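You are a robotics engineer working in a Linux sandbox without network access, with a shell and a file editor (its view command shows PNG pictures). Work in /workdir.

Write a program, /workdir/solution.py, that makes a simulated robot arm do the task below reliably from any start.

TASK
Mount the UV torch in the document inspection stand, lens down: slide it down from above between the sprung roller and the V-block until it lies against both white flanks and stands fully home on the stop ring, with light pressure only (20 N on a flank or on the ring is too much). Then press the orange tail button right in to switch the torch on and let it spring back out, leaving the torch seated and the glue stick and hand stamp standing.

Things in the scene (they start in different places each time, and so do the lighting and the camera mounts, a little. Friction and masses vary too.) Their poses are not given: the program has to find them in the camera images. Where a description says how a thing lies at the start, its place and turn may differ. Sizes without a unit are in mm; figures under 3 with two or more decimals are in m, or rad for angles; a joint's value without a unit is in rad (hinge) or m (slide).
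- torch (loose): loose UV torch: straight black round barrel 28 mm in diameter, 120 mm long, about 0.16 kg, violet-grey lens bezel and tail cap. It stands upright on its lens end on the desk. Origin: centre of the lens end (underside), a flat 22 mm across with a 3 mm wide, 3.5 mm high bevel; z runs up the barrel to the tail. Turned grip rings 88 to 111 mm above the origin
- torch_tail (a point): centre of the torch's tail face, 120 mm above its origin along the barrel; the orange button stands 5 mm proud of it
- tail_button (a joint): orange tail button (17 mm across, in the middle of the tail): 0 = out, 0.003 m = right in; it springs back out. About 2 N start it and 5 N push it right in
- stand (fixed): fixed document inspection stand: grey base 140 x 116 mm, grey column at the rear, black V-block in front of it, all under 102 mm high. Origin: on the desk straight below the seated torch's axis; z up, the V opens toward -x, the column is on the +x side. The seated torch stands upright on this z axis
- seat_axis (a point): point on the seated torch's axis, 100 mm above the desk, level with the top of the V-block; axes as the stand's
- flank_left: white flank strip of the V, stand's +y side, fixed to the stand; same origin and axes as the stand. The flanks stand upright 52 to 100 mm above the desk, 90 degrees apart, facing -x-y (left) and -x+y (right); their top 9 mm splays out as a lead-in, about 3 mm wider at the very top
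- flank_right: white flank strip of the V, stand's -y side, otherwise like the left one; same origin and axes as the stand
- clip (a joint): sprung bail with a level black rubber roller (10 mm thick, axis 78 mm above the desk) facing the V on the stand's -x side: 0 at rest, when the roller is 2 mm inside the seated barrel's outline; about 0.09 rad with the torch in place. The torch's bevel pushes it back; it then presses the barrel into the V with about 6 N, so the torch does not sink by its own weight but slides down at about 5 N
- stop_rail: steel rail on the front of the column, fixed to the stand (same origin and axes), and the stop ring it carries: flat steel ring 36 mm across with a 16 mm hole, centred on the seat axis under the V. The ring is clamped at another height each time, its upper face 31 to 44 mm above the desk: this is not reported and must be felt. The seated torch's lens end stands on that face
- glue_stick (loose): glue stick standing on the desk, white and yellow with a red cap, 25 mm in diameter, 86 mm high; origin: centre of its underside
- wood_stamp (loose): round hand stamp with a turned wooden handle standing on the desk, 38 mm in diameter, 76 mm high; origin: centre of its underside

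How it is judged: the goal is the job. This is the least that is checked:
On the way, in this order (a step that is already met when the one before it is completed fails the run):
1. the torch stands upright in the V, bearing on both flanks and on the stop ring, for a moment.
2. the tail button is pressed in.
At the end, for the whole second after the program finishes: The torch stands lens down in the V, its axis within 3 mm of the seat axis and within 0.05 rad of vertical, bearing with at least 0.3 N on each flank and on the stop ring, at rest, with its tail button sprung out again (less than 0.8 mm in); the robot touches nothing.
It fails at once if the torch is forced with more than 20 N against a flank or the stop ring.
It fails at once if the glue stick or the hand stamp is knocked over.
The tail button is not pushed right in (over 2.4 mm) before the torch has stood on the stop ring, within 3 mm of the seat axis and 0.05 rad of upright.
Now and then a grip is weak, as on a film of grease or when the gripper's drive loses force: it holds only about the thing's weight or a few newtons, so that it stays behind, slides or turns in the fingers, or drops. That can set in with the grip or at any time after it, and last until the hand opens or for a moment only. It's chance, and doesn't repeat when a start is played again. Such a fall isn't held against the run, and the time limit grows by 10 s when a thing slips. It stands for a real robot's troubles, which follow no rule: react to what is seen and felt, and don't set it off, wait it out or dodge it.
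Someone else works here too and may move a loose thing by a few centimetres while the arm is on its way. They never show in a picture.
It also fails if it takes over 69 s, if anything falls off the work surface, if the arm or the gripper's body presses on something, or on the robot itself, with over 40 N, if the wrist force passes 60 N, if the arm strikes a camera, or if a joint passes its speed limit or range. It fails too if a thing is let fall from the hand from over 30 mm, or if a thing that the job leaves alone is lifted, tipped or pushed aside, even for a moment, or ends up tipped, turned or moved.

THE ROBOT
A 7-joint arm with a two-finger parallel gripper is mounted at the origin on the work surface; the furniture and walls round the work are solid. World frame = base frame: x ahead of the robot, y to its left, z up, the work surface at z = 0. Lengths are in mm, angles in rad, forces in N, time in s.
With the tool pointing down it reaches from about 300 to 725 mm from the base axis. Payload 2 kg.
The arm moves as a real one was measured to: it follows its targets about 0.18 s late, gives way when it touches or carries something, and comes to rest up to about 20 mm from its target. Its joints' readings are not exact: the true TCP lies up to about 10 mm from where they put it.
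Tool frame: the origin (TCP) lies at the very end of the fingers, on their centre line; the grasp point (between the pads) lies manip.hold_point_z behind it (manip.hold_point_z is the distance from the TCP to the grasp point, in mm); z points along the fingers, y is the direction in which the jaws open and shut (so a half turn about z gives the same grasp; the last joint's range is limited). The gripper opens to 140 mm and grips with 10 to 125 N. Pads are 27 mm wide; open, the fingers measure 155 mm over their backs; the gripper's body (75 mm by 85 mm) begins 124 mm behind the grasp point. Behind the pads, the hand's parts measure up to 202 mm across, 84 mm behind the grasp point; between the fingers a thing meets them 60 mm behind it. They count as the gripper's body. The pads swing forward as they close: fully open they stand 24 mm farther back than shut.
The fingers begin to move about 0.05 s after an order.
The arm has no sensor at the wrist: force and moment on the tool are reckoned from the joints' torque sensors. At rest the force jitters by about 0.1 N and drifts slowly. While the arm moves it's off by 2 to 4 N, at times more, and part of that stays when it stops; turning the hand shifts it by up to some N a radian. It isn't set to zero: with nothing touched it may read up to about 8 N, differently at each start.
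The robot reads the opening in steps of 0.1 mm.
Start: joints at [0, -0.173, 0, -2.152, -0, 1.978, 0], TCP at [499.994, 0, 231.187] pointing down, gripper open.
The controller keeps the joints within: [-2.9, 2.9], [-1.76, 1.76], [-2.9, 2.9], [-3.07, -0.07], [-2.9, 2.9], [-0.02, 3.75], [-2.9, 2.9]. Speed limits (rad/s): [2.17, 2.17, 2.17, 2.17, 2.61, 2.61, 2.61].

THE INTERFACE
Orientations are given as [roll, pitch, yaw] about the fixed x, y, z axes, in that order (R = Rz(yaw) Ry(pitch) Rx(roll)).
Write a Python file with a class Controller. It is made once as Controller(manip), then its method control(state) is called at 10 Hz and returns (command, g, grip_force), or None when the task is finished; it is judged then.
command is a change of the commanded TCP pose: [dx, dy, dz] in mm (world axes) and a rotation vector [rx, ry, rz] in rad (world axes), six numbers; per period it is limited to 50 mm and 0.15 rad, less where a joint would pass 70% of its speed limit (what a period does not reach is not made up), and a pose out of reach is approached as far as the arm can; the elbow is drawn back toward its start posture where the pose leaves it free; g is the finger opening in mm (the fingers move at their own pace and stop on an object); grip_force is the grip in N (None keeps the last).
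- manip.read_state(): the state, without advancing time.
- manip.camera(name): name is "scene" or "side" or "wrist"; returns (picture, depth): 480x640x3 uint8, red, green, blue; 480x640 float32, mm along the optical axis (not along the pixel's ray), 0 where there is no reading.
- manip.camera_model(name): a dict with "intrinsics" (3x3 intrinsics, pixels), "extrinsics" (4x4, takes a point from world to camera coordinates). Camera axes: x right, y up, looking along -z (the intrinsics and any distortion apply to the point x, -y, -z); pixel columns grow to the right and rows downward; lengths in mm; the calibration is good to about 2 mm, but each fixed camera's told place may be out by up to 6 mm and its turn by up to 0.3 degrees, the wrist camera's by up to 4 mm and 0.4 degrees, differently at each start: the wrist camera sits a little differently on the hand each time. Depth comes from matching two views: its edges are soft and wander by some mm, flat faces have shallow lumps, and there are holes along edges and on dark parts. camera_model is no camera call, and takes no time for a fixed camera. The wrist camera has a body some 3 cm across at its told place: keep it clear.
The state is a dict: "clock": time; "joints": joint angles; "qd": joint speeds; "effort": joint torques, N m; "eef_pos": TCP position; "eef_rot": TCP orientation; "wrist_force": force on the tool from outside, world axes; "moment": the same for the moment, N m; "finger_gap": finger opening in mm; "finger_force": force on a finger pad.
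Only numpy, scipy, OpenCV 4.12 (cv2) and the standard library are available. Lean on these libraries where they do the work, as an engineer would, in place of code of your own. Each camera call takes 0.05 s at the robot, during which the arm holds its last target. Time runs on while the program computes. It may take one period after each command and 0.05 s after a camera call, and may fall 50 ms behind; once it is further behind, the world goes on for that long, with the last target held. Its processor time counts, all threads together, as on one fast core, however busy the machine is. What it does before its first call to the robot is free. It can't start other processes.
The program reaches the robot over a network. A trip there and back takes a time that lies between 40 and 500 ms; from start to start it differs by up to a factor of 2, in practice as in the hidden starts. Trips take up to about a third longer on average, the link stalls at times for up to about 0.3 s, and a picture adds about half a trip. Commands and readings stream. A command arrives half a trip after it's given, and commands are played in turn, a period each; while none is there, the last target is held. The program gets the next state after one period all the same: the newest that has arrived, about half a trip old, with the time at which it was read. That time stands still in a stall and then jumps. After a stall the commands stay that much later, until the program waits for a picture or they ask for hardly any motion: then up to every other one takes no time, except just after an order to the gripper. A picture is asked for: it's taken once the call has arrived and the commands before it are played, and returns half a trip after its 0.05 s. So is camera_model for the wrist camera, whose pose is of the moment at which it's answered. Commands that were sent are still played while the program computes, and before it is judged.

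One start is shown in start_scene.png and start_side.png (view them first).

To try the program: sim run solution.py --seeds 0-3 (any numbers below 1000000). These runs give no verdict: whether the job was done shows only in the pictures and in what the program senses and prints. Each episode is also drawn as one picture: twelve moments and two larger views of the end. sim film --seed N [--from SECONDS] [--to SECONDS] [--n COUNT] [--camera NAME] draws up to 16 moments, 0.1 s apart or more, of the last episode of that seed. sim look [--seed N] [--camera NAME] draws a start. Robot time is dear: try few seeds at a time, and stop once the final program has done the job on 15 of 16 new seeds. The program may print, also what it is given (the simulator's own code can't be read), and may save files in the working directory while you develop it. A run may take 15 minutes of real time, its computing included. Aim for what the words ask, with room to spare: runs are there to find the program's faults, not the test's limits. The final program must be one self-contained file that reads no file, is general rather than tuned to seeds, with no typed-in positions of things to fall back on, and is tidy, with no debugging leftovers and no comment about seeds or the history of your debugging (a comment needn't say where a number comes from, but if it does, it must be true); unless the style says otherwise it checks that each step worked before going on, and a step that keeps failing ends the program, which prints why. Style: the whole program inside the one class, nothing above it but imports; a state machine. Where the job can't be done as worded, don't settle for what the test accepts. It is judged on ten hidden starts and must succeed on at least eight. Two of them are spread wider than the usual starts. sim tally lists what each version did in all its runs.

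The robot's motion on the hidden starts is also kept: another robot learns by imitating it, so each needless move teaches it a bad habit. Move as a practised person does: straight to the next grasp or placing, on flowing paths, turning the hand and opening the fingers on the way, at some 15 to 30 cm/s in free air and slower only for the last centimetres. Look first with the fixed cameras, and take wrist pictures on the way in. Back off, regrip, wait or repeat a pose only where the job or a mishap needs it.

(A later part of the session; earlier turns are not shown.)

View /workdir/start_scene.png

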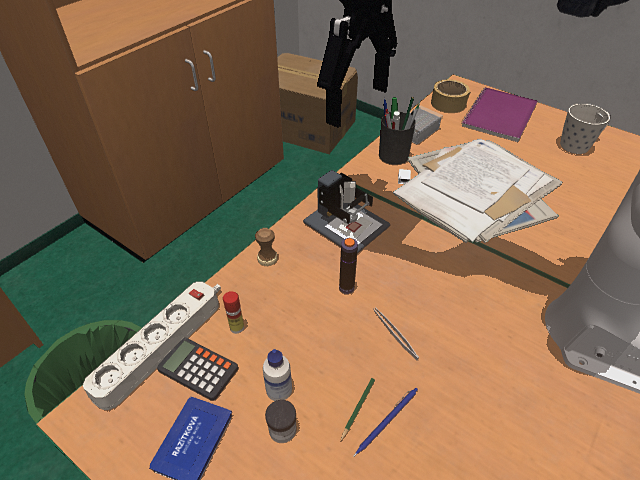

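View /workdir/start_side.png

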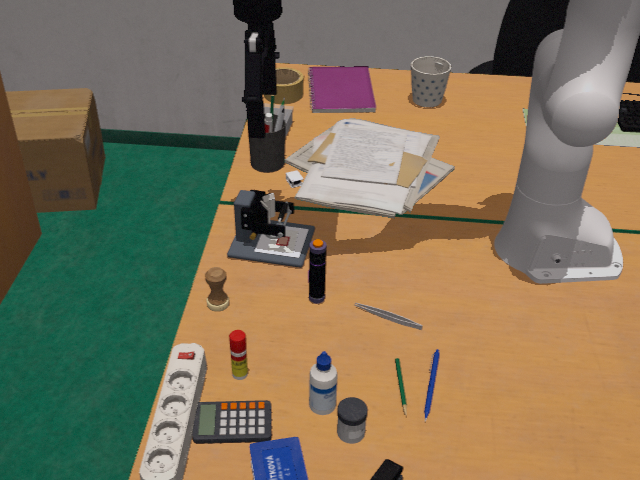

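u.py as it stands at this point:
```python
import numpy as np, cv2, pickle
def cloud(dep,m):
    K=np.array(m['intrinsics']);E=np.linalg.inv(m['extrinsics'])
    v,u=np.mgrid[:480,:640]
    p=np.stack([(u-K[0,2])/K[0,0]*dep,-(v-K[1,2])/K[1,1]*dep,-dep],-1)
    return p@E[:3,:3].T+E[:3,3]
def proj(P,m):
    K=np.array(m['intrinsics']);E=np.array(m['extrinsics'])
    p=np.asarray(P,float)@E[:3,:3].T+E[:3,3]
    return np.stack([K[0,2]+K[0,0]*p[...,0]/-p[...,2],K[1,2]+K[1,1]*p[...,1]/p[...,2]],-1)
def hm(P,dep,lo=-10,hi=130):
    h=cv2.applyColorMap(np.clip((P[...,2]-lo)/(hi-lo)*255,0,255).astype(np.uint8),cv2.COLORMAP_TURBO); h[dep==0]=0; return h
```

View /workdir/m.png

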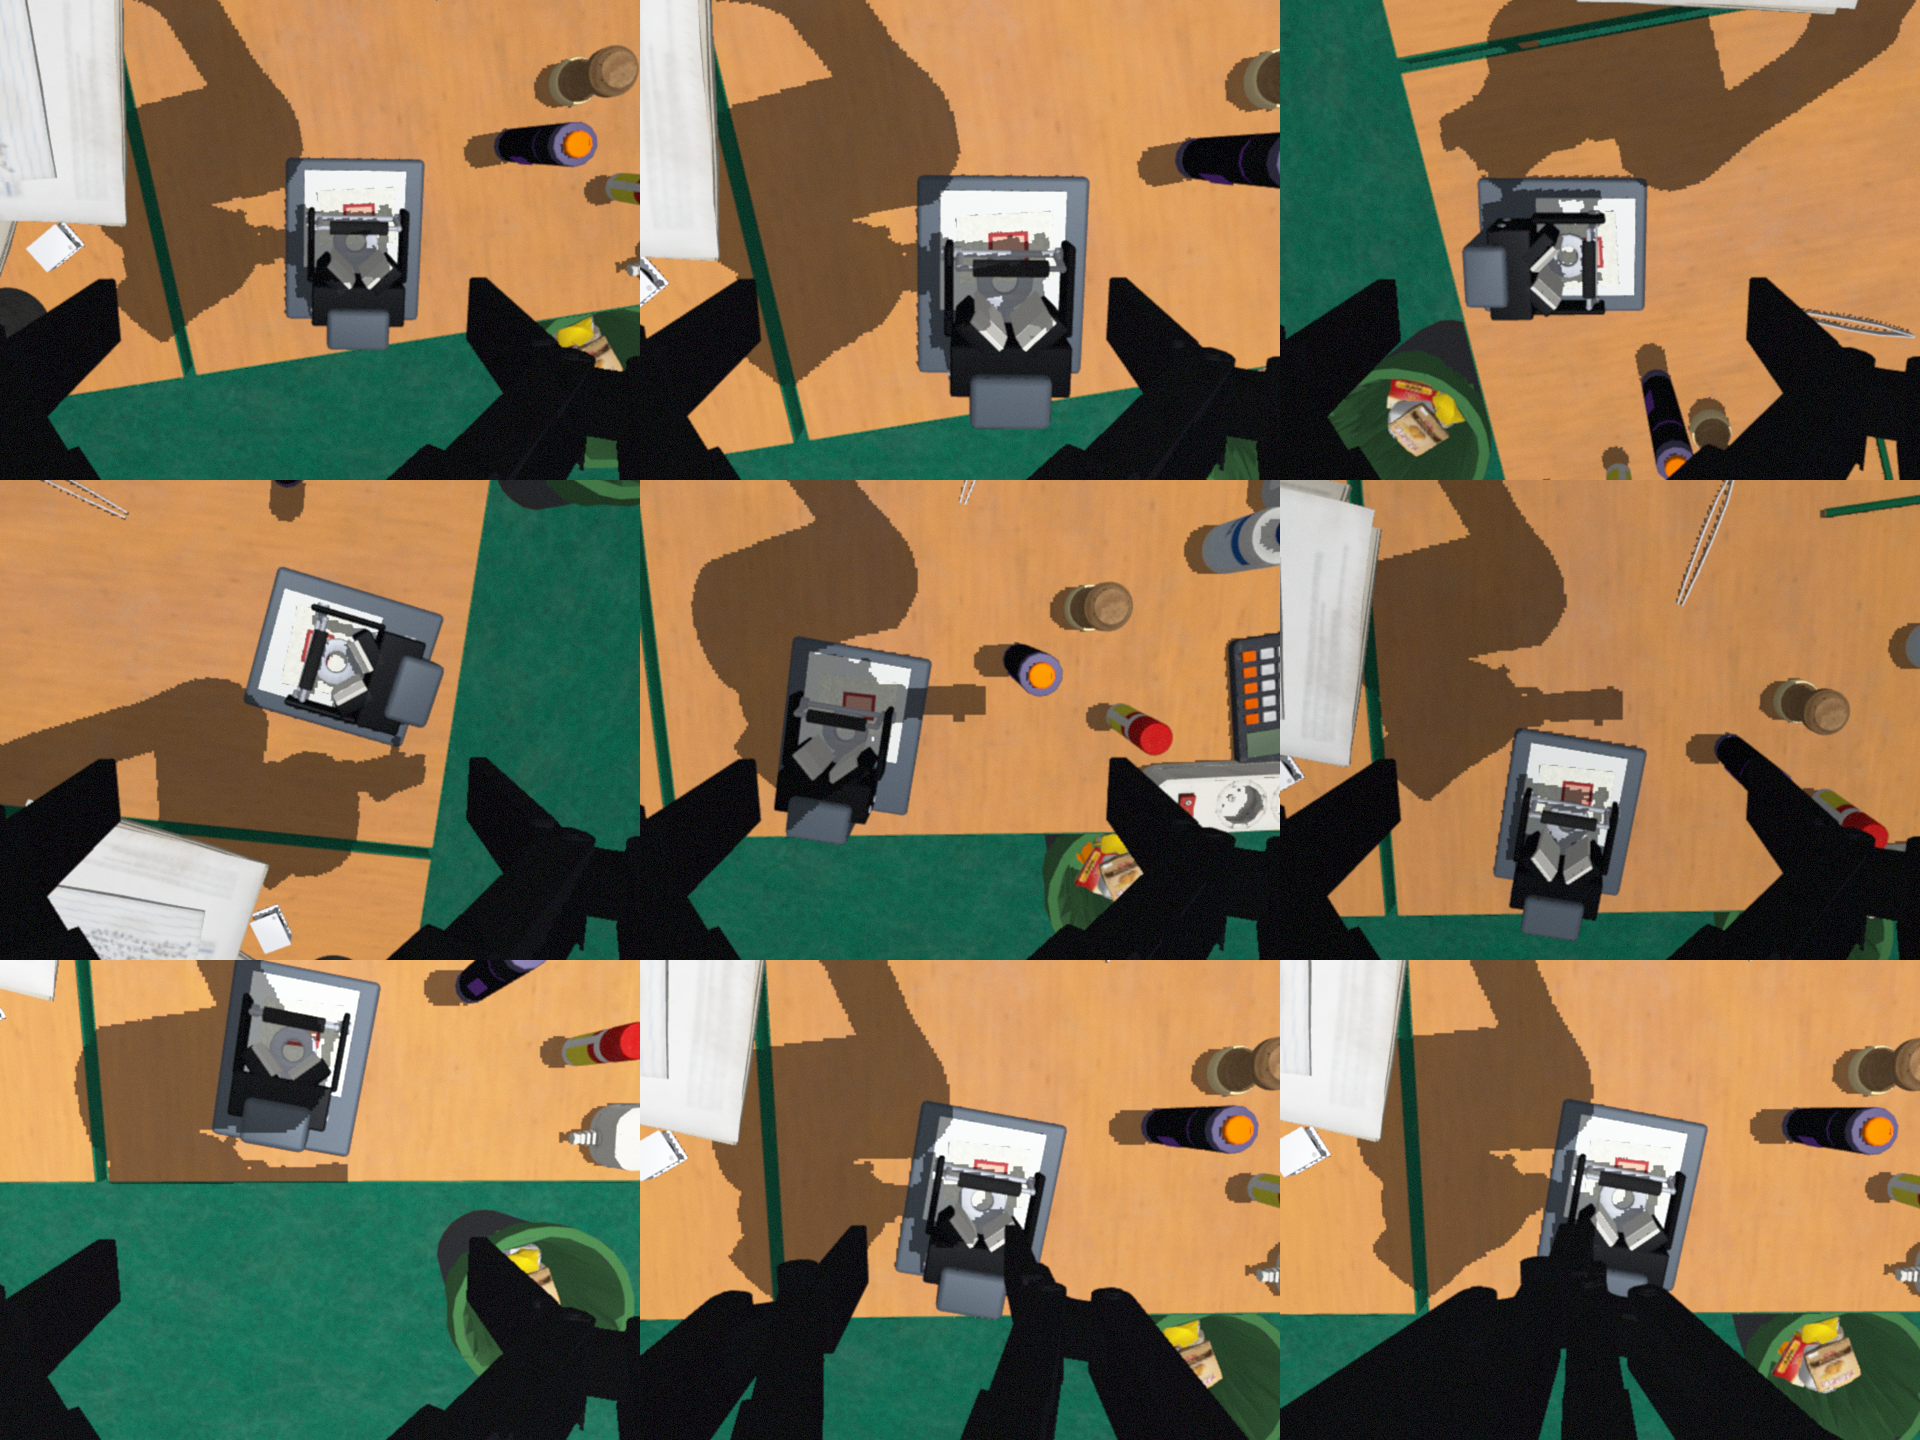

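```bash
cd /workdir; cat > kin.py <<'E'
import numpy as np
from scipy.spatial.transform import Rotation as Ro
DH=[(0,333,0),(0,0,-1),(0,316,1),(82.5,0,1),(-82.5,384,-1),(0,0,1),(88,0,1)]
def fk(q,L=0):
    T=np.eye(4);ax=[];o=[]
    for (a,d,s),t in zip(DH,q):
        ca,sa=(1,0) if s==0 else (0,s);c,n=np.cos(t),np.sin(t)
        T=T@np.array([[c,-n,0,a],[n*ca,c*ca,-sa,-sa*d],[n*sa,c*sa,ca,ca*d],[0,0,0,1]])
        ax.append(T[:3,2]);o.append(T[:3,3])
    p=T[:3,3]+T[:3,2]*L;ax=np.array(ax)
    return p,T[:3,:3],np.vstack([np.cross(ax,p-np.array(o)).T,ax.T])
E
python3 -c "
from u import *
from kin import *
np.set_printoptions(precision=2,suppress=True,linewidth=170)
log,pics=pickle.load(open('data/ex1.pkl','rb'))
for st,p,r in log[::50]:
    P,R,J=fk(st['joints']); print(R.T@(st['eef_pos']-P),Ro.from_matrix(R.T@Ro.from_euler('xyz',st['eef_rot']).as_matrix()).as_rotvec(),st['joints'])
L=(R.T@(st['eef_pos']-P))[2]
q0=np.array([0,-.173,0,-2.152,0,1.978,0]);q=q0.copy()
for i,(st,p,r) in enumerate(log):
    for _ in range(10):
        P,R,J=fk(q,L);e=np.r_[p-P,Ro.from_matrix(Ro.from_rotvec(r).as_matrix()@R.T).as_rotvec()];Jp=np.linalg.pinv(J)
        q=q+Jp@e+.5*(np.eye(7)-Jp@J)@(q0-q)
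    if i%3==0 and i>8: print('%.1f'%st['clock'],(q-st['joints'])*100,st['qd']*100)
"
```

```text
[  0.    -0.   350.87] [ 0. -0. -0.] [-0.   -0.17  0.   -2.15 -0.    1.98  0.  ]
[  0.    -0.   350.87] [0. 0. 0.] [ 0.17 -0.2  -0.05 -2.25  0.    2.06 -0.98]
[ -0.     0.   350.87] [ 0. -0.  0.] [-0.   -0.21  0.12 -2.22  0.01  2.02  1.58]
[ -0.    -0.   350.87] [ 0. -0. -0.] [ 0.26 -0.4  -0.02 -2.38 -0.    1.98  0.25]
[ -0.    -0.   350.87] [ 0. -0. -0.] [ 0.16 -0.11 -0.04 -2.17 -0.    2.04  0.13]
[  0.    -0.   350.87] [ 0. -0. -0.] [ 0.14 -0.11 -0.01 -2.17 -0.    2.04  0.13]
[ -0.    -0.   350.87] [ 0. -0. -0.] [ 0.13 -0.11 -0.01 -2.17 -0.    2.04  0.13]
1.2 [-0.24 -4.48  2.6  -3.55  1.89  0.51  7.91] [ 8.09 -6.01 10.56 -6.27  1.59  0.07 43.8 ]
1.5 [-1.54 -3.06  1.58 -2.29  1.77  0.51  1.98] [-0.05 -2.09 -0.1  -1.68 -0.03 -0.06  2.99]
1.8 [-1.54 -2.93  1.58 -2.13  1.77  0.51  1.66] [ 0.02 -0.09  0.03 -0.19 -0.03 -0.05  0.28]
2.5 [-1.77 -1.97  1.9  -4.8   1.71  4.15  1.64] [ 0.09 -0.09  0.01 -0.16 -0.01 -0.   -0.02]
2.8 [ -1.61   2.46   1.98 -10.35   1.36  14.53   1.91] [  1.86   0.15  -1.66 -24.03   0.04  27.55   0.27]
3.1 [-1.75  3.32  2.09 -5.28  1.03  9.89  2.  ] [  1.67  17.14  -1.28 -25.27   0.01  40.84   0.74]
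3.4 [-2.23 -1.05  2.53 -1.07  1.03  2.22  1.89] [ 1.6   6.62 -1.63 -2.22 -0.05  6.15  0.17]
3.7 [-2.68 -1.36  2.98 -1.03  1.03  1.87  1.85] [ 1.54 -0.04 -1.37 -0.02  0.03  0.06  0.28]
4.4 [-3.31 -1.45  3.59 -0.94  1.02  1.69  0.64] [-0.   -0.04  0.08 -0.02  0.05  0.07 -0.01]
4.7 [ -2.69  -2.59   2.81   0.22   0.95  -0.62 -14.76] [ 3.33  0.1  -1.37  0.    0.03 -0.07 -2.85]
5.0 [ -2.18  -4.05   1.96   2.37   0.69  -4.85 -29.82] [  5.4   -4.55  -5.97   2.13  -0.02   0.05 -73.46]
5.3 [ -1.26  -4.16   1.24   4.07   0.18  -8.74 -36.62] [   7.75   -7.91   -7.78    7.8    -0.08  -14.26 -106.73]
5.6 [ -0.51  -3.49   0.57   4.56  -0.49  -8.67 -36.81] [   8.42   -7.8    -8.22   10.4     0.08  -18.34 -117.96]
5.9 [ -0.05  -2.74   0.2    4.4   -1.13  -7.7  -31.36] [   7.46   -5.76   -7.1    10.48   -0.08  -16.42 -108.36]
6.2 [ -0.32  -1.92   0.46   3.21  -1.29  -5.65 -18.42] [  4.21  -3.15  -3.67   7.34  -1.32 -10.65 -71.5 ]
6.5 [-0.88 -1.38  0.9   1.71 -1.14 -3.56 -4.35] [  0.21  -0.89  -0.05   3.17  -0.1   -4.09 -27.43]
6.8 [-0.89 -1.32  0.9   1.44 -1.13 -3.21 -1.36] [ 0.02 -0.02 -0.06  0.02 -0.04 -0.06 -1.92]
7.1 [-0.89 -1.32  0.9   1.44 -1.13 -3.21 -1.15] [ 0.04  0.02 -0.04 -0.    0.03 -0.07 -0.29]
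7.8 [-1.55 -1.32  1.52  1.44 -0.98 -3.2   5.96] [ 0.09  0.03 -0.03  0.03  0.02  0.01  0.06]
8.1 [-3.14 -1.3   3.16  1.44 -0.57 -3.2  21.36] [-2.84  0.03  1.53  0.04  0.01  0.05 38.82]
8.4 [-4.06 -1.29  4.03  1.44  0.02 -3.2  32.85] [-7.72 -0.05  7.77  0.02  0.05  0.05 76.54]
8.7 [-4.6  -1.3   4.38  1.44  0.76 -3.2  39.53] [ -9.71  -0.06   9.33   0.08   0.02  -0.01 106.56]
9.0 [-5.29 -1.34  4.94  1.42  1.57 -3.21 44.66] [-10.28  -0.02   9.94   0.15   0.02  -0.01 124.48]
9.3 [-5.97 -1.4   5.49  1.37  2.34 -3.22 45.74] [ -9.96   0.06   9.69   0.1    1.16   0.   133.22]
9.6 [-6.84 -1.49  6.27  1.34  2.76 -3.24 45.98] [ -9.12  -0.16   8.66   0.16   1.52   0.   132.69]
9.9 [-7.4  -1.6   6.77  1.32  3.08 -3.27 37.64] [ -7.24  -0.09   6.77   0.12   1.2   -0.08 122.22]
10.2 [-8.15 -1.7   7.47  1.33  3.38 -3.29 29.55] [ -4.69  -0.07   4.33  -0.03   0.79   0.02 102.56]
10.5 [-8.75 -1.77  8.06  1.33  3.58 -3.3  18.44] [-1.65  0.03  1.36  0.04  0.33 -0.03 73.61]
10.8 [-8.95 -1.78  8.27  1.33  3.64 -3.31  5.19] [ 0.07 -0.05  0.02 -0.02  0.01  0.04 35.02]
11.1 [-8.95 -1.78  8.27  1.33  3.64 -3.31  0.6 ] [-0.02  0.02 -0.01  0.04  0.03 -0.09  3.88]
11.3 [-8.95 -1.78  8.27  1.33  3.64 -3.31  0.16] [-0.05 -0.02 -0.09 -0.14  0.02 -0.03  0.4 ]
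12.1 [-9.16 -1.65  9.25  1.45  3.59 -3.31 -3.46] [ 0.14  0.03 -0.07  0.07  0.04  0.06 -0.08]
12.3 [ -7.44  -1.     9.44   2.09   3.36  -3.32 -18.22] [ 10.45  -0.06  -2.47   0.    -0.13  -0.02 -25.32]
12.7 [ -6.18   0.22   9.67   3.16   2.98  -3.35 -28.79] [ 14.61  -0.07  -2.85   1.05  -0.01   0.07 -67.16]
12.9 [ -5.81   1.95   9.95   4.47   2.54  -3.42 -32.93] [ 18.29  -0.01  -2.05   1.78  -0.09  -0.01 -89.47]
13.2 [ -6.24   3.31  10.27   5.52   2.11  -3.53 -33.15] [ 17.97   4.71  -1.7    5.25  -0.03   0.01 -94.26]
13.5 [ -8.1    3.01  10.77   5.29   1.8   -3.65 -25.4 ] [ 14.85   6.77  -1.35   6.62  -0.09   0.05 -81.78]
13.8 [-10.62   1.9   11.23   4.2    1.67  -3.71 -12.79] [  9.54   4.72  -1.37   4.9   -0.     0.05 -51.12]
14.1 [-12.49   0.99  11.69   3.26   1.67  -3.71  -4.15] [  3.45   1.49  -2.02   1.57   0.02  -0.01 -10.6 ]
14.4 [-13.12   0.85  12.35   3.12   1.67  -3.71  -3.02] [ 1.79  0.06 -1.99  0.03 -0.02  0.06 -0.73]
15.1 [-14.35  -0.45  13.14   1.73   1.92  -3.6   -3.51] [ 0.07 -0.08 -0.06  0.02 -0.01 -0.07 -0.04]
15.4 [-17.05 -14.24  11.61 -12.22   4.07  -3.03  -9.11] [-0.02  0.05 -3.28  0.1   0.09 -4.78 -3.76]
15.7 [-19.01 -21.47  12.2  -17.76   5.25  -2.75 -11.37] [  0.04 -46.1  -15.93 -44.76  -2.74  -5.08 -14.69]
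16.0 [-18.29  -7.6   15.27  -5.46   6.2   -1.5   -8.18] [ -4.02 -41.13  -4.72 -34.1   -1.75  -1.34  -7.41]
16.3 [-17.95  -2.31  15.52  -0.89   6.3   -1.47  -7.65] [ 0.07  0.08  0.15 -1.69  0.19 -0.06 -0.08]
16.6 [-17.95  -2.31  15.52  -0.7    6.3   -1.47  -7.62] [-0.01  0.08  0.02  0.01  0.01  0.07 -0.16]
17.3 [-18.59   7.49  14.82   7.79   4.75  -0.23  -7.8 ] [-0.22 -0.09 -0.04  0.15  0.09  0.07 -0.52]
17.6 [-17.93  25.18  12.97  25.37   1.73  -0.31  -6.96] [-4.85 33.72 -3.3  34.99 -0.59  0.55 -8.32]
17.9 [-15.4   28.25  12.11  31.84  -0.47  -4.39  -4.3 ] [ -5.53  75.    -6.14  75.76  -0.01  -0.04 -11.83]
18.2 [-13.    15.59  11.96  20.96  -1.08  -7.25  -1.84] [-5.76 66.12 -1.32 71.88 -0.09 -0.15 -7.28]
18.5 [-11.77   2.09  12.03   5.46  -1.08  -5.    -0.59] [-1.46 19.83 -0.03 24.3   0.07 -6.87 -1.15]
18.8 [-11.69   0.56  12.03   2.94  -1.08  -3.8   -0.53] [ 0.01 -0.06  0.06  1.87  0.04 -1.63  0.03]
19.5 [-11.75  -0.33  12.07   1.4   -1.03  -3.16  -0.64] [-0.    0.01  0.01  0.01  0.06  0.07 -0.03]
19.8 [-13.52 -10.34  12.32 -13.99  -0.31   2.35  -2.32] [-1.59 -0.05 -0.03 -1.17 -0.01  0.34 -1.55]
20.1 [-14.35 -18.73  12.07 -24.87   0.67   8.21  -3.88] [ -5.63 -31.71   0.01 -48.05   0.07   4.73  -5.42]
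20.4 [-13.47 -13.21  11.68 -16.65   1.1    6.54  -3.71] [ -5.52 -41.64  -0.06 -57.99  -0.04  15.93  -5.21]
20.7 [-12.43  -4.07  11.68  -4.38   1.1    3.18  -2.73] [ -0.87 -15.25   0.08 -18.9    0.03   5.44  -0.83]
21.0 [-12.4   -2.7   11.68  -2.6    1.1    2.46  -2.68] [-0.02  0.19  0.03 -0.61  0.03  1.06 -0.08]
21.6 [-12.14  -2.68  11.57  -2.52   1.1    2.38  -2.56] [-0.08 -0.05  0.14  0.02 -0.01  0.   -0.09]
21.9 [-12.04  -2.44  11.44  -2.25   1.08   2.35  -2.56] [-1.02  0.05  0.9  -0.09 -0.05  0.03 -0.16]
22.1 [-11.77  -1.97  11.17  -1.73   1.04   2.26  -2.54] [-1.1  -0.01  0.95  0.03 -0.01  0.28 -0.14]
22.5 [-11.47  -1.36  10.87  -1.06   0.99   2.1   -2.49] [-0.26  0.1   0.12 -0.01  0.04  0.04 -0.05]
22.8 [-11.24  -0.7   10.64  -0.33   0.94   1.91  -2.45] [-0.97 -0.11  0.81 -0.05  0.02  0.53 -0.18]
23.1 [-10.95  -0.06  10.36   0.38   0.88   1.68  -2.39] [-0.93 -0.09  0.69 -0.03 -0.02  0.54 -0.33]
23.4 [-10.69   0.46  10.13   0.97   0.84   1.45  -2.33] [-0.8   0.02  0.68  0.03  0.01  0.5  -0.15]
23.7 [-10.47   0.79   9.93   1.34   0.81   1.27  -2.27] [-0.65  0.01  0.56 -0.02  0.02  0.45 -0.22]
24.0 [-10.25   0.86   9.76   1.41   0.81   1.15  -2.23] [-0.67  0.01  0.56 -0.05  0.07  0.23 -0.16]
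24.3 [-10.03   0.82   9.55   1.39   0.81   1.09  -2.2 ] [-0.55  0.11  0.61 -0.09 -0.08  0.14  0.03]
24.6 [-9.88  0.57  9.42  1.12  0.83  1.12 -2.19] [-0.77 -0.04  0.8   0.07  0.06  0.07 -0.03]
24.9 [-9.73  0.1   9.28  0.59  0.87  1.18 -2.18] [-0.41  0.03  0.5  -0.07 -0.09  0.04 -0.01]
25.2 [-9.63 -0.5   9.2  -0.08  0.92  1.25 -2.18] [-0.25 -0.04  0.45 -0.02  0.03  0.03  0.03]
25.5 [-9.56 -1.17  9.12 -0.82  0.97  1.32 -2.17] [-0.28  0.02  0.44 -0.06  0.03 -0.04 -0.06]
25.8 [-9.5  -1.8   9.07 -1.52  1.03  1.39 -2.16] [-0.19  0.01  0.36 -0.02 -0.11  0.07  0.02]
26.1 [-9.45 -2.33  9.   -2.1   1.07  1.45 -2.15] [-0.06 -0.04  0.25  0.01  0.04 -0.02 -0.09]
26.4 [-9.41 -2.66  8.96 -2.45  1.1   1.48 -2.15] [-0.12  0.03  0.35 -0.29  0.06  0.13  0.01]
26.7 [-9.36 -2.73  8.88 -2.38  1.1   1.49 -2.15] [-0.15 -0.06  0.25 -0.48  0.03  0.06  0.06]
26.9 [-9.32 -2.72  8.84 -2.32  1.1   1.49 -2.14] [-0.21 -0.02  0.24 -0.07  0.04 -0.09 -0.02]
27.3 [-9.19 -2.7   8.87 -2.28  1.12  1.48 -1.98] [-0.03  0.01  0.27 -0.04  0.08  0.05 -0.05]
27.6 [-9.05 -2.64  8.92 -2.21  1.14  1.48 -1.69] [ 0.01 -0.04  0.59 -0.2  -0.07 -0.02  0.07]
27.9 [-8.87 -2.56  8.91 -2.13  1.17  1.47 -1.31] [ 0.07 -0.02  0.92 -0.16 -0.05  0.02 -0.06]
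28.2 [-8.68 -2.48  8.84 -2.03  1.2   1.46 -0.89] [-0.   -0.06  1.05 -0.03 -0.02 -0.03  0.09]
28.4 [-8.49 -2.4   8.85 -1.94  1.23  1.45 -0.49] [ 0.01  0.01  1.11 -0.03  0.03  0.01 -0.05]
28.8 [-8.34 -2.32  8.65 -1.86  1.25  1.44 -0.16] [ 0.02 -0.04  0.27  0.04 -0.04  0.06 -0.04]
29.1 [-8.24 -2.28  8.6  -1.81  1.26  1.44  0.04] [-0.04 -0.01  0.86  0.11  0.07 -0.01 -0.1 ]
29.4 [-8.22 -2.27  8.38 -1.79  1.27  1.44  0.09] [ 0.05  0.01  0.61  0.   -0.09 -0.03 -0.04]
29.7 [-8.23 -2.27  8.27 -1.8   1.27  1.44  0.08] [ 0.05  0.04 -0.04  0.02  0.02 -0.06 -0.03]
30.0 [-8.3  -2.31  8.19 -1.84  1.25  1.44 -0.08] [ 0.09  0.04  0.02 -0.03  0.09 -0.02  0.03]
30.1 [-8.43 -2.37  8.02 -1.91  1.23  1.45 -0.37] [-0.01 -0.05  0.06 -0.04 -0.01 -0.05 -0.09]
30.6 [-8.61 -2.45  7.8  -2.    1.21  1.46 -0.75] [-0.05 -0.03 -0.04 -0.01  0.04 -0.02  0.01]
30.9 [-8.8  -2.54  7.56 -2.1   1.18  1.47 -1.17] [-0.07 -0.07 -0.13 -0.04 -0.09  0.04  0.02]
31.2 [-8.74 -2.62  7.33 -2.19  1.15  1.48 -1.57] [-1.26  0.02 -0.04 -0.01  0.05 -0.03  0.03]
31.5 [-8.55 -2.68  7.15 -2.26  1.12  1.48 -1.9 ] [-1.01  0.   -0.04  0.05  0.07 -0.05 -0.01]
31.8 [-8.41 -2.72  7.14 -2.3   1.11  1.49 -2.11] [-0.65  0.03 -0.42  0.05  0.01  0.02 -0.04]
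32.1 [-8.26 -2.73  7.21 -2.31  1.1   1.49 -2.15] [-0.48 -0.01 -0.12 -0.02  0.02 -0.01 -0.06]
32.4 [-8.14 -2.73  7.22 -2.3   1.1   1.47 -2.15] [-0.14  0.02 -0.05  0.08 -0.04  0.07 -0.01]
32.7 [-8.13 -2.8   7.22 -2.16  1.11  1.26 -2.15] [ 0.02  0.02  0.09  0.01 -0.02  0.01 -0.02]
33.0 [-8.13 -2.93  7.22 -1.88  1.12  0.86 -2.16] [-0.07 -0.02  0.02 -0.03  0.02  0.1   0.02]
33.3 [-8.13 -3.05  7.22 -1.53  1.13  0.33 -2.17] [-0.04 -0.53  0.08  0.02 -0.   -0.02  0.04]
33.6 [-8.13 -2.94  7.23 -1.13  1.14 -0.24 -2.18] [ 0.02 -1.15  0.01 -0.07 -0.06 -0.12 -0.  ]
33.9 [-8.13 -2.75  7.23 -0.75  1.15 -0.79 -2.19] [ 0.03 -1.14  0.03 -0.02  0.06 -0.07 -0.05]
34.2 [-8.13 -2.56  7.23 -0.44  1.15 -1.24 -2.19] [ 0.01 -1.04 -0.08  0.1   0.02  0.02 -0.05]
34.4 [-8.13 -2.48  7.23 -0.24  1.16 -1.52 -2.2 ] [-0.07 -0.98  0.05 -0.02 -0.08 -0.05  0.08]
34.8 [-8.13 -2.19  7.23 -0.19  1.16 -1.58 -2.2 ] [-0.02 -0.41  0.   -0.14 -0.08  0.02  0.02]
35.1 [-8.12 -2.13  7.23 -0.2   1.16 -1.57 -2.2 ] [-0.07 -0.01  0.03 -0.01  0.06 -0.06 -0.04]
35.4 [-8.11 -2.06  7.23 -0.35  1.16 -1.36 -2.19] [ 0.01 -0.01  0.07 -0.04 -0.01  0.09 -0.08]
35.7 [-8.1  -1.94  7.23 -0.64  1.15 -0.95 -2.19] [-0.05  0.12 -0.1  -0.06 -0.02  0.01 -0.02]
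36.0 [-8.08 -1.78  7.23 -1.    1.14 -0.43 -2.18] [-0.01 -0.06  0.02 -0.09  0.09  0.02 -0.07]
36.3 [-8.07 -1.61  7.22 -1.4   1.13  0.14 -2.17] [ 0.02  0.03  0.06  0.06  0.07  0.04 -0.06]
36.6 [-8.05 -1.43  7.22 -1.66  1.12  0.69 -2.16] [-0.04 -0.   -0.01 -1.04  0.07 -0.02 -0.02]
36.9 [-8.04 -1.29  7.22 -1.59  1.11  1.14 -2.15] [-0.03  0.05 -0.04 -1.08  0.04 -0.12  0.09]
37.2 [-8.03 -1.19  7.22 -1.48  1.11  1.43 -2.15] [ 0.05 -0.05 -0.1  -0.88  0.05  0.05  0.  ]
37.5 [-8.02 -1.17  7.22 -1.31  1.1   1.49 -2.15] [ 0.   -0.01 -0.02 -0.49  0.02 -0.07 -0.08]
```

```bash
cd /workdir; cat > fit.py <<'E'
from u import *
from kin import *
np.set_printoptions(precision=2,suppress=True,linewidth=190)
log,pics=pickle.load(open('data/ex1.pkl','rb'))
Kq=np.diag([40,30,50,25,35,25,10.])
for i,(st,p,r) in enumerate(log):
    if i<2: continue
    if not(abs(st['qd'][[1,3,5]]).max()<.03 ) or i%3: continue
    p=log[i-1][1]*.5+log[i-2][1]*.5
    P,R,J=fk(st['joints'],350.87);e=np.r_[p-P,Ro.from_matrix(Ro.from_rotvec(r).as_matrix()@R.T).as_rotvec()]
    if abs(e[3:]).max()>.05 or abs(e[:3]).max()>14: continue
    eq=np.linalg.pinv(J)@e
    Jf=fk(st['joints'],107)[2];Jf[:3]/=1000
    print('%.1f'%st['clock'],st['qd']*100,*[((Kq+Jf.T@np.diag([k]*3+[15]*3)@Jf)@eq) for k in (400,750)])
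E
python3 fit.py
```

```text
1.5 [-0.05 -2.09 -0.1  -1.68 -0.03 -0.06  2.99] [-0.05 -2.39 -0.06 -0.15  0.85  0.13  0.64] [ 0.24 -3.53  0.23  0.06  0.89 -0.03  0.64]
1.8 [ 0.02 -0.09  0.03 -0.19 -0.03 -0.05  0.28] [ 0.01 -2.35 -0.03 -0.05  0.83  0.16  0.55] [ 0.3  -3.49  0.27  0.21  0.87  0.02  0.55]
2.5 [ 0.09 -0.09  0.01 -0.16 -0.01 -0.   -0.02] [ 0.04 -1.94  0.03 -0.5   0.79  0.22  0.54] [ 0.36 -2.74  0.34 -0.55  0.83  0.02  0.54]
3.7 [ 1.54 -0.04 -1.37 -0.02  0.03  0.06  0.28] [ 0.05 -1.46  0.13  0.55  0.47  0.85  0.55] [ 0.36 -2.09  0.43  0.96  0.5   0.9   0.55]
4.4 [-0.   -0.04  0.08 -0.02  0.05  0.07 -0.01] [ 0.24 -1.45  0.27  0.54  0.31  0.85  0.26] [ 0.54 -2.08  0.56  0.95  0.33  0.9   0.26]
6.8 [ 0.02 -0.02 -0.06  0.02 -0.04 -0.06 -1.92] [ 0.13 -2.49  0.24  2.06 -0.76 -0.61 -0.39] [ 0.02 -4.37  0.15  3.61 -0.77 -0.38 -0.39]
7.1 [ 0.04  0.02 -0.04 -0.    0.03 -0.07 -0.29] [ 0.1  -2.49  0.22  2.06 -0.74 -0.61 -0.34] [-0.01 -4.38  0.13  3.61 -0.75 -0.38 -0.34]
11.1 [-0.02  0.02 -0.01  0.04  0.03 -0.09  3.88] [-0.24 -2.52 -0.33  1.99  0.95 -0.64  0.66] [-0.06 -4.41 -0.2   3.51  0.97 -0.43  0.66]
11.3 [-0.05 -0.02 -0.09 -0.14  0.02 -0.03  0.4 ] [-0.16 -2.52 -0.29  1.99  0.92 -0.64  0.55] [ 0.02 -4.42 -0.15  3.51  0.93 -0.42  0.55]
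12.1 [ 0.14  0.03 -0.07  0.07  0.04  0.06 -0.08] [ 0.9  -2.5   0.51  1.97  0.53 -0.63 -0.5 ] [ 1.27 -4.37  0.85  3.48  0.57 -0.42 -0.5 ]
14.1 [  3.45   1.49  -2.02   1.57   0.02  -0.01 -10.6 ] [ 0.17 -0.4  -0.    2.   -0.28 -0.79 -0.66] [-0.04 -1.28 -0.23  3.25 -0.31 -0.45 -0.66]
14.4 [ 1.79  0.06 -1.99  0.03 -0.02  0.06 -0.73] [ 0.04 -0.46 -0.05  1.93 -0.25 -0.81 -0.37] [-0.13 -1.36 -0.22  3.15 -0.27 -0.49 -0.37]
15.1 [ 0.07 -0.08 -0.06  0.02 -0.01 -0.07 -0.04] [ 0.01 -0.45 -0.05  1.91 -0.32 -0.81 -0.34] [-0.17 -1.34 -0.24  3.13 -0.33 -0.5  -0.34]
16.3 [ 0.07  0.08  0.15 -1.69  0.19 -0.06 -0.08] [-0.36 -1.21 -0.37 -0.27 -0.65 -0.53 -0.32] [-0.76 -1.82 -0.78 -0.25 -0.71 -0.67 -0.32]
16.6 [-0.01  0.08  0.02  0.01  0.01  0.07 -0.16] [-0.37 -1.36 -0.36 -0.01 -0.65 -0.46 -0.31] [-0.77 -2.08 -0.78  0.17 -0.71 -0.56 -0.31]
17.3 [-0.22 -0.09 -0.04  0.15  0.09  0.07 -0.52] [-0.83  0.01 -0.95  1.29 -0.74  0.03 -0.35] [-1.57 -0.27 -1.72  2.05 -0.85  0.27 -0.35]
18.8 [ 0.01 -0.06  0.06  1.87  0.04 -1.63  0.03] [-0.54 -1.36 -0.36  2.02  0.33 -0.83 -0.35] [-1.01 -2.87 -0.81  3.34  0.28 -0.54 -0.35]
19.5 [-0.    0.01  0.01  0.01  0.06  0.07 -0.03] [-0.33 -1.24 -0.15  1.88  0.34 -0.82 -0.36] [-0.63 -2.63 -0.45  3.1   0.31 -0.56 -0.36]
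21.0 [-0.02  0.19  0.03 -0.61  0.03  1.06 -0.08] [-0.21 -2.2  -0.22 -0.08 -0.48  0.87 -0.33] [-0.54 -3.09 -0.55  0.09 -0.51  0.76 -0.33]
21.6 [-0.08 -0.05  0.14  0.02 -0.01  0.   -0.09] [-0.04 -2.23 -0.04 -0.03 -0.45  0.85 -0.32] [-0.24 -3.15 -0.23  0.17 -0.47  0.75 -0.32]
21.9 [-1.02  0.05  0.9  -0.09 -0.05  0.03 -0.16] [-0.07 -2.18 -0.07  0.03 -0.44  0.86 -0.32] [-0.28 -3.09 -0.28  0.26 -0.46  0.77 -0.32]
22.1 [-1.1  -0.01  0.95  0.03 -0.01  0.28 -0.14] [-0.09 -2.01 -0.1   0.22 -0.42  0.89 -0.32] [-0.32 -2.86 -0.32  0.53 -0.44  0.84 -0.32]
22.5 [-0.26  0.1   0.12 -0.01  0.04  0.04 -0.05] [-0.09 -1.74 -0.11  0.49 -0.39  0.91 -0.33] [-0.33 -2.51 -0.35  0.92 -0.42  0.92 -0.33]
22.8 [-0.97 -0.11  0.81 -0.05  0.02  0.53 -0.18] [-0.12 -1.42 -0.15  0.81 -0.37  0.93 -0.33] [-0.38 -2.1  -0.41  1.37 -0.4   1.02 -0.33]
23.1 [-0.93 -0.09  0.69 -0.03 -0.02  0.54 -0.33] [-0.12 -1.08 -0.16  1.11 -0.35  0.93 -0.33] [-0.37 -1.65 -0.41  1.8  -0.38  1.09 -0.33]
23.4 [-0.8   0.02  0.68  0.03  0.01  0.5  -0.15] [-0.11 -0.77 -0.16  1.38 -0.33  0.92 -0.33] [-0.36 -1.25 -0.41  2.18 -0.35  1.15 -0.33]
23.7 [-0.65  0.01  0.56 -0.02  0.02  0.45 -0.22] [-0.1  -0.54 -0.15  1.57 -0.31  0.9  -0.33] [-0.34 -0.94 -0.39  2.45 -0.33  1.18 -0.33]
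24.0 [-0.67  0.01  0.56 -0.05  0.07  0.23 -0.16] [-0.08 -0.42 -0.13  1.64 -0.29  0.87 -0.33] [-0.3  -0.78 -0.35  2.54 -0.32  1.17 -0.33]
24.3 [-0.55  0.11  0.61 -0.09 -0.08  0.14  0.03] [-0.06 -0.42 -0.11  1.63 -0.28  0.85 -0.33] [-0.26 -0.79 -0.31  2.54 -0.3   1.14 -0.33]
24.6 [-0.77 -0.04  0.8   0.07  0.06  0.07 -0.03] [-0.05 -0.48 -0.1   1.58 -0.27  0.84 -0.32] [-0.25 -0.88 -0.3   2.46 -0.29  1.11 -0.32]
24.9 [-0.41  0.03  0.5  -0.07 -0.09  0.04 -0.01] [-0.04 -0.64 -0.08  1.37 -0.26  0.79 -0.32] [-0.22 -1.08 -0.27  2.16 -0.28  1.02 -0.32]
25.2 [-0.25 -0.04  0.45 -0.02  0.03  0.03  0.03] [-0.03 -0.88 -0.07  1.06 -0.26  0.73 -0.31] [-0.2  -1.39 -0.25  1.71 -0.27  0.89 -0.31]
25.5 [-0.28  0.02  0.44 -0.06  0.03 -0.04 -0.06] [-0.02 -1.17 -0.06  0.69 -0.25  0.66 -0.3 ] [-0.19 -1.76 -0.23  1.18 -0.27  0.74 -0.3 ]
25.8 [-0.19  0.01  0.36 -0.02 -0.11  0.07  0.02] [-0.02 -1.46 -0.05  0.32 -0.25  0.58 -0.29] [-0.17 -2.13 -0.21  0.64 -0.26  0.58 -0.29]
26.1 [-0.06 -0.04  0.25  0.01  0.04 -0.02 -0.09] [-0.03 -1.72 -0.06 -0.02 -0.24  0.51 -0.28] [-0.19 -2.47 -0.22  0.15 -0.26  0.43 -0.28]
26.4 [-0.12  0.03  0.35 -0.29  0.06  0.13  0.01] [-0.02 -1.92 -0.05 -0.25 -0.24  0.47 -0.27] [-0.17 -2.73 -0.2  -0.18 -0.25  0.34 -0.27]
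26.7 [-0.15 -0.06  0.25 -0.48  0.03  0.06  0.06] [-0.04 -2.16 -0.07 -0.14 -0.23  0.51 -0.27] [-0.21 -3.11 -0.24  0.02 -0.25  0.38 -0.27]
26.9 [-0.21 -0.02  0.24 -0.07  0.04 -0.09 -0.02] [-0.06 -2.22 -0.09 -0.07 -0.23  0.53 -0.26] [-0.23 -3.21 -0.26  0.14 -0.25  0.41 -0.26]
27.3 [-0.03  0.01  0.27 -0.04  0.08  0.05 -0.05] [ 0.03 -2.23  0.01 -0.05 -0.22  0.53 -0.26] [-0.08 -3.22 -0.1   0.17 -0.23  0.42 -0.26]
27.6 [ 0.01 -0.04  0.59 -0.2  -0.07 -0.02  0.07] [ 0.17 -2.21  0.16 -0.02 -0.18  0.54 -0.22] [ 0.18 -3.2   0.18  0.21 -0.18  0.43 -0.22]
27.9 [ 0.07 -0.02  0.92 -0.16 -0.05  0.02 -0.06] [ 0.28 -2.17  0.29  0.02 -0.13  0.55 -0.15] [ 0.4  -3.15  0.42  0.26 -0.12  0.45 -0.15]
28.2 [-0.   -0.06  1.05 -0.03 -0.02 -0.03  0.09] [ 0.37 -2.14  0.4   0.06 -0.07  0.56 -0.07] [ 0.6  -3.11  0.63  0.33 -0.05  0.47 -0.07]
28.4 [ 0.01  0.01  1.11 -0.03  0.03  0.01 -0.05] [ 0.59 -2.1   0.65  0.11 -0.01  0.57  0.  ] [ 1.   -3.05  1.07  0.4   0.04  0.49  0.  ]
28.8 [ 0.02 -0.04  0.27  0.04 -0.04  0.06 -0.04] [ 0.52 -2.06  0.59  0.16  0.05  0.57  0.09] [ 0.93 -3.01  1.01  0.47  0.09  0.51  0.09]
29.1 [-0.04 -0.01  0.86  0.11  0.07 -0.01 -0.1 ] [ 0.64 -2.04  0.72  0.19  0.09  0.58  0.14] [ 1.16 -2.98  1.25  0.52  0.14  0.53  0.14]
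29.4 [ 0.05  0.01  0.61  0.   -0.09 -0.03 -0.04] [ 0.44 -2.02  0.52  0.21  0.1   0.58  0.19] [ 0.85 -2.96  0.94  0.54  0.15  0.53  0.19]
29.7 [ 0.05  0.04 -0.04  0.02  0.02 -0.06 -0.03] [ 0.32 -2.02  0.39  0.21  0.1   0.58  0.21] [ 0.64 -2.96  0.72  0.54  0.14  0.53  0.21]
30.0 [ 0.09  0.04  0.02 -0.03  0.09 -0.02  0.03] [ 0.23 -2.03  0.29  0.2   0.09  0.58  0.2 ] [ 0.49 -2.97  0.55  0.53  0.12  0.53  0.2 ]
30.1 [-0.01 -0.05  0.06 -0.04 -0.01 -0.05 -0.09] [-0.06 -2.05 -0.03  0.17  0.06  0.58  0.18] [-0.02 -3.    0.01  0.49  0.06  0.52  0.18]
30.6 [-0.05 -0.03 -0.04 -0.01  0.04 -0.02  0.01] [-0.5  -2.09 -0.5   0.13  0.01  0.57  0.14] [-0.79 -3.04 -0.79  0.42 -0.02  0.5   0.14]
30.9 [-0.07 -0.07 -0.13 -0.04 -0.09  0.04  0.02] [-1.01 -2.13 -1.06  0.08 -0.05  0.56  0.1 ] [-1.68 -3.09 -1.74  0.35 -0.13  0.48  0.1 ]
31.2 [-1.26  0.02 -0.04 -0.01  0.05 -0.03  0.03] [-1.2  -2.17 -1.28  0.03 -0.1   0.55  0.03] [-2.04 -3.14 -2.13  0.28 -0.19  0.46  0.03]
31.5 [-1.01  0.   -0.04  0.05  0.07 -0.05 -0.01] [-1.18 -2.2  -1.28 -0.02 -0.13  0.54 -0.07] [-2.06 -3.18 -2.17  0.22 -0.23  0.44 -0.07]
31.8 [-0.65  0.03 -0.42  0.05  0.01  0.02 -0.04] [-1.05 -2.22 -1.16 -0.05 -0.16  0.53 -0.14] [-1.87 -3.22 -1.99  0.17 -0.25  0.42 -0.14]
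32.1 [-0.48 -0.01 -0.12 -0.02  0.02 -0.01 -0.06] [-0.84 -2.23 -0.94 -0.06 -0.16  0.53 -0.2 ] [-1.54 -3.23 -1.65  0.15 -0.24  0.42 -0.2 ]
32.4 [-0.14  0.02 -0.05  0.08 -0.04  0.07 -0.01] [-0.67 -2.23 -0.76 -0.06 -0.16  0.53 -0.22] [-1.26 -3.23 -1.36  0.16 -0.22  0.42 -0.22]
32.7 [ 0.02  0.02  0.09  0.01 -0.02  0.01 -0.02] [-0.66 -2.32 -0.76  0.03 -0.16  0.52 -0.22] [-1.24 -3.38 -1.34  0.3  -0.22  0.42 -0.22]
33.0 [-0.07 -0.02  0.02 -0.03  0.02  0.1   0.02] [-0.65 -2.6  -0.74  0.31 -0.15  0.48 -0.22] [-1.21 -3.88 -1.31  0.78 -0.22  0.42 -0.22]
33.3 [-0.04 -0.53  0.08  0.02 -0.   -0.02  0.04] [-0.63 -2.95 -0.72  0.68 -0.15  0.42 -0.22] [-1.18 -4.52 -1.28  1.42 -0.21  0.4  -0.22]
33.6 [ 0.02 -1.15  0.01 -0.07 -0.06 -0.12 -0.  ] [-0.62 -3.   -0.71  0.89 -0.15  0.27 -0.22] [-1.16 -4.67 -1.26  1.76 -0.21  0.29 -0.22]
33.9 [ 0.03 -1.14  0.03 -0.02  0.06 -0.07 -0.05] [-0.6  -2.96 -0.7   1.05 -0.15  0.11 -0.23] [-1.14 -4.7  -1.25  2.03 -0.21  0.16 -0.23]
34.2 [ 0.01 -1.04 -0.08  0.1   0.02  0.02 -0.05] [-0.59 -2.91 -0.69  1.18 -0.15 -0.04 -0.23] [-1.13 -4.68 -1.23  2.24 -0.21  0.04 -0.23]
34.4 [-0.07 -0.98  0.05 -0.02 -0.08 -0.05  0.08] [-0.59 -2.99 -0.68  1.36 -0.15 -0.13 -0.23] [-1.12 -4.87 -1.22  2.53 -0.21 -0.03 -0.23]
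34.8 [-0.02 -0.41  0.   -0.14 -0.08  0.02  0.02] [-0.58 -2.68 -0.67  1.22 -0.15 -0.23 -0.23] [-1.1  -4.4  -1.2   2.28 -0.21 -0.14 -0.23]
35.1 [-0.07 -0.01  0.03 -0.01  0.06 -0.06 -0.04] [-0.57 -2.59 -0.66  1.16 -0.15 -0.25 -0.23] [-1.09 -4.25 -1.19  2.19 -0.21 -0.16 -0.23]
35.4 [ 0.01 -0.01  0.07 -0.04 -0.01  0.09 -0.08] [-0.56 -2.5  -0.66  1.07 -0.15 -0.24 -0.23] [-1.07 -4.09 -1.18  2.03 -0.21 -0.17 -0.23]
35.7 [-0.05  0.12 -0.1  -0.06 -0.02  0.01 -0.02] [-0.55 -2.22 -0.65  0.79 -0.15 -0.2  -0.23] [-1.06 -3.59 -1.16  1.55 -0.2  -0.17 -0.23]
36.0 [-0.01 -0.06  0.02 -0.09  0.09  0.02 -0.07] [-0.54 -1.8  -0.64  0.36 -0.15 -0.15 -0.23] [-1.05 -2.85 -1.15  0.82 -0.2  -0.17 -0.23]
36.3 [ 0.02  0.03  0.06  0.06  0.07  0.04 -0.06] [-0.54 -1.3  -0.63 -0.14 -0.15 -0.09 -0.23] [-1.03 -1.97 -1.14 -0.03 -0.2  -0.18 -0.23]
36.6 [-0.04 -0.   -0.01 -1.04  0.07 -0.02 -0.02] [-0.53 -0.91 -0.62 -0.49 -0.15  0.02 -0.23] [-1.02 -1.26 -1.12 -0.65 -0.2  -0.11 -0.23]
36.9 [-0.03  0.05 -0.04 -1.08  0.04 -0.12  0.09] [-0.52 -0.84 -0.61 -0.4  -0.15  0.23 -0.24] [-1.   -1.12 -1.11 -0.53 -0.2   0.12 -0.24]
37.2 [ 0.05 -0.05 -0.1  -0.88  0.05  0.05  0.  ] [-0.51 -0.81 -0.61 -0.3  -0.15  0.39 -0.24] [-0.99 -1.05 -1.1  -0.39 -0.2   0.31 -0.24]
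37.5 [ 0.   -0.01 -0.02 -0.49  0.02 -0.07 -0.08] [-0.51 -0.86 -0.6  -0.15 -0.15  0.5  -0.24] [-0.98 -1.13 -1.09 -0.18 -0.2   0.43 -0.24]
```

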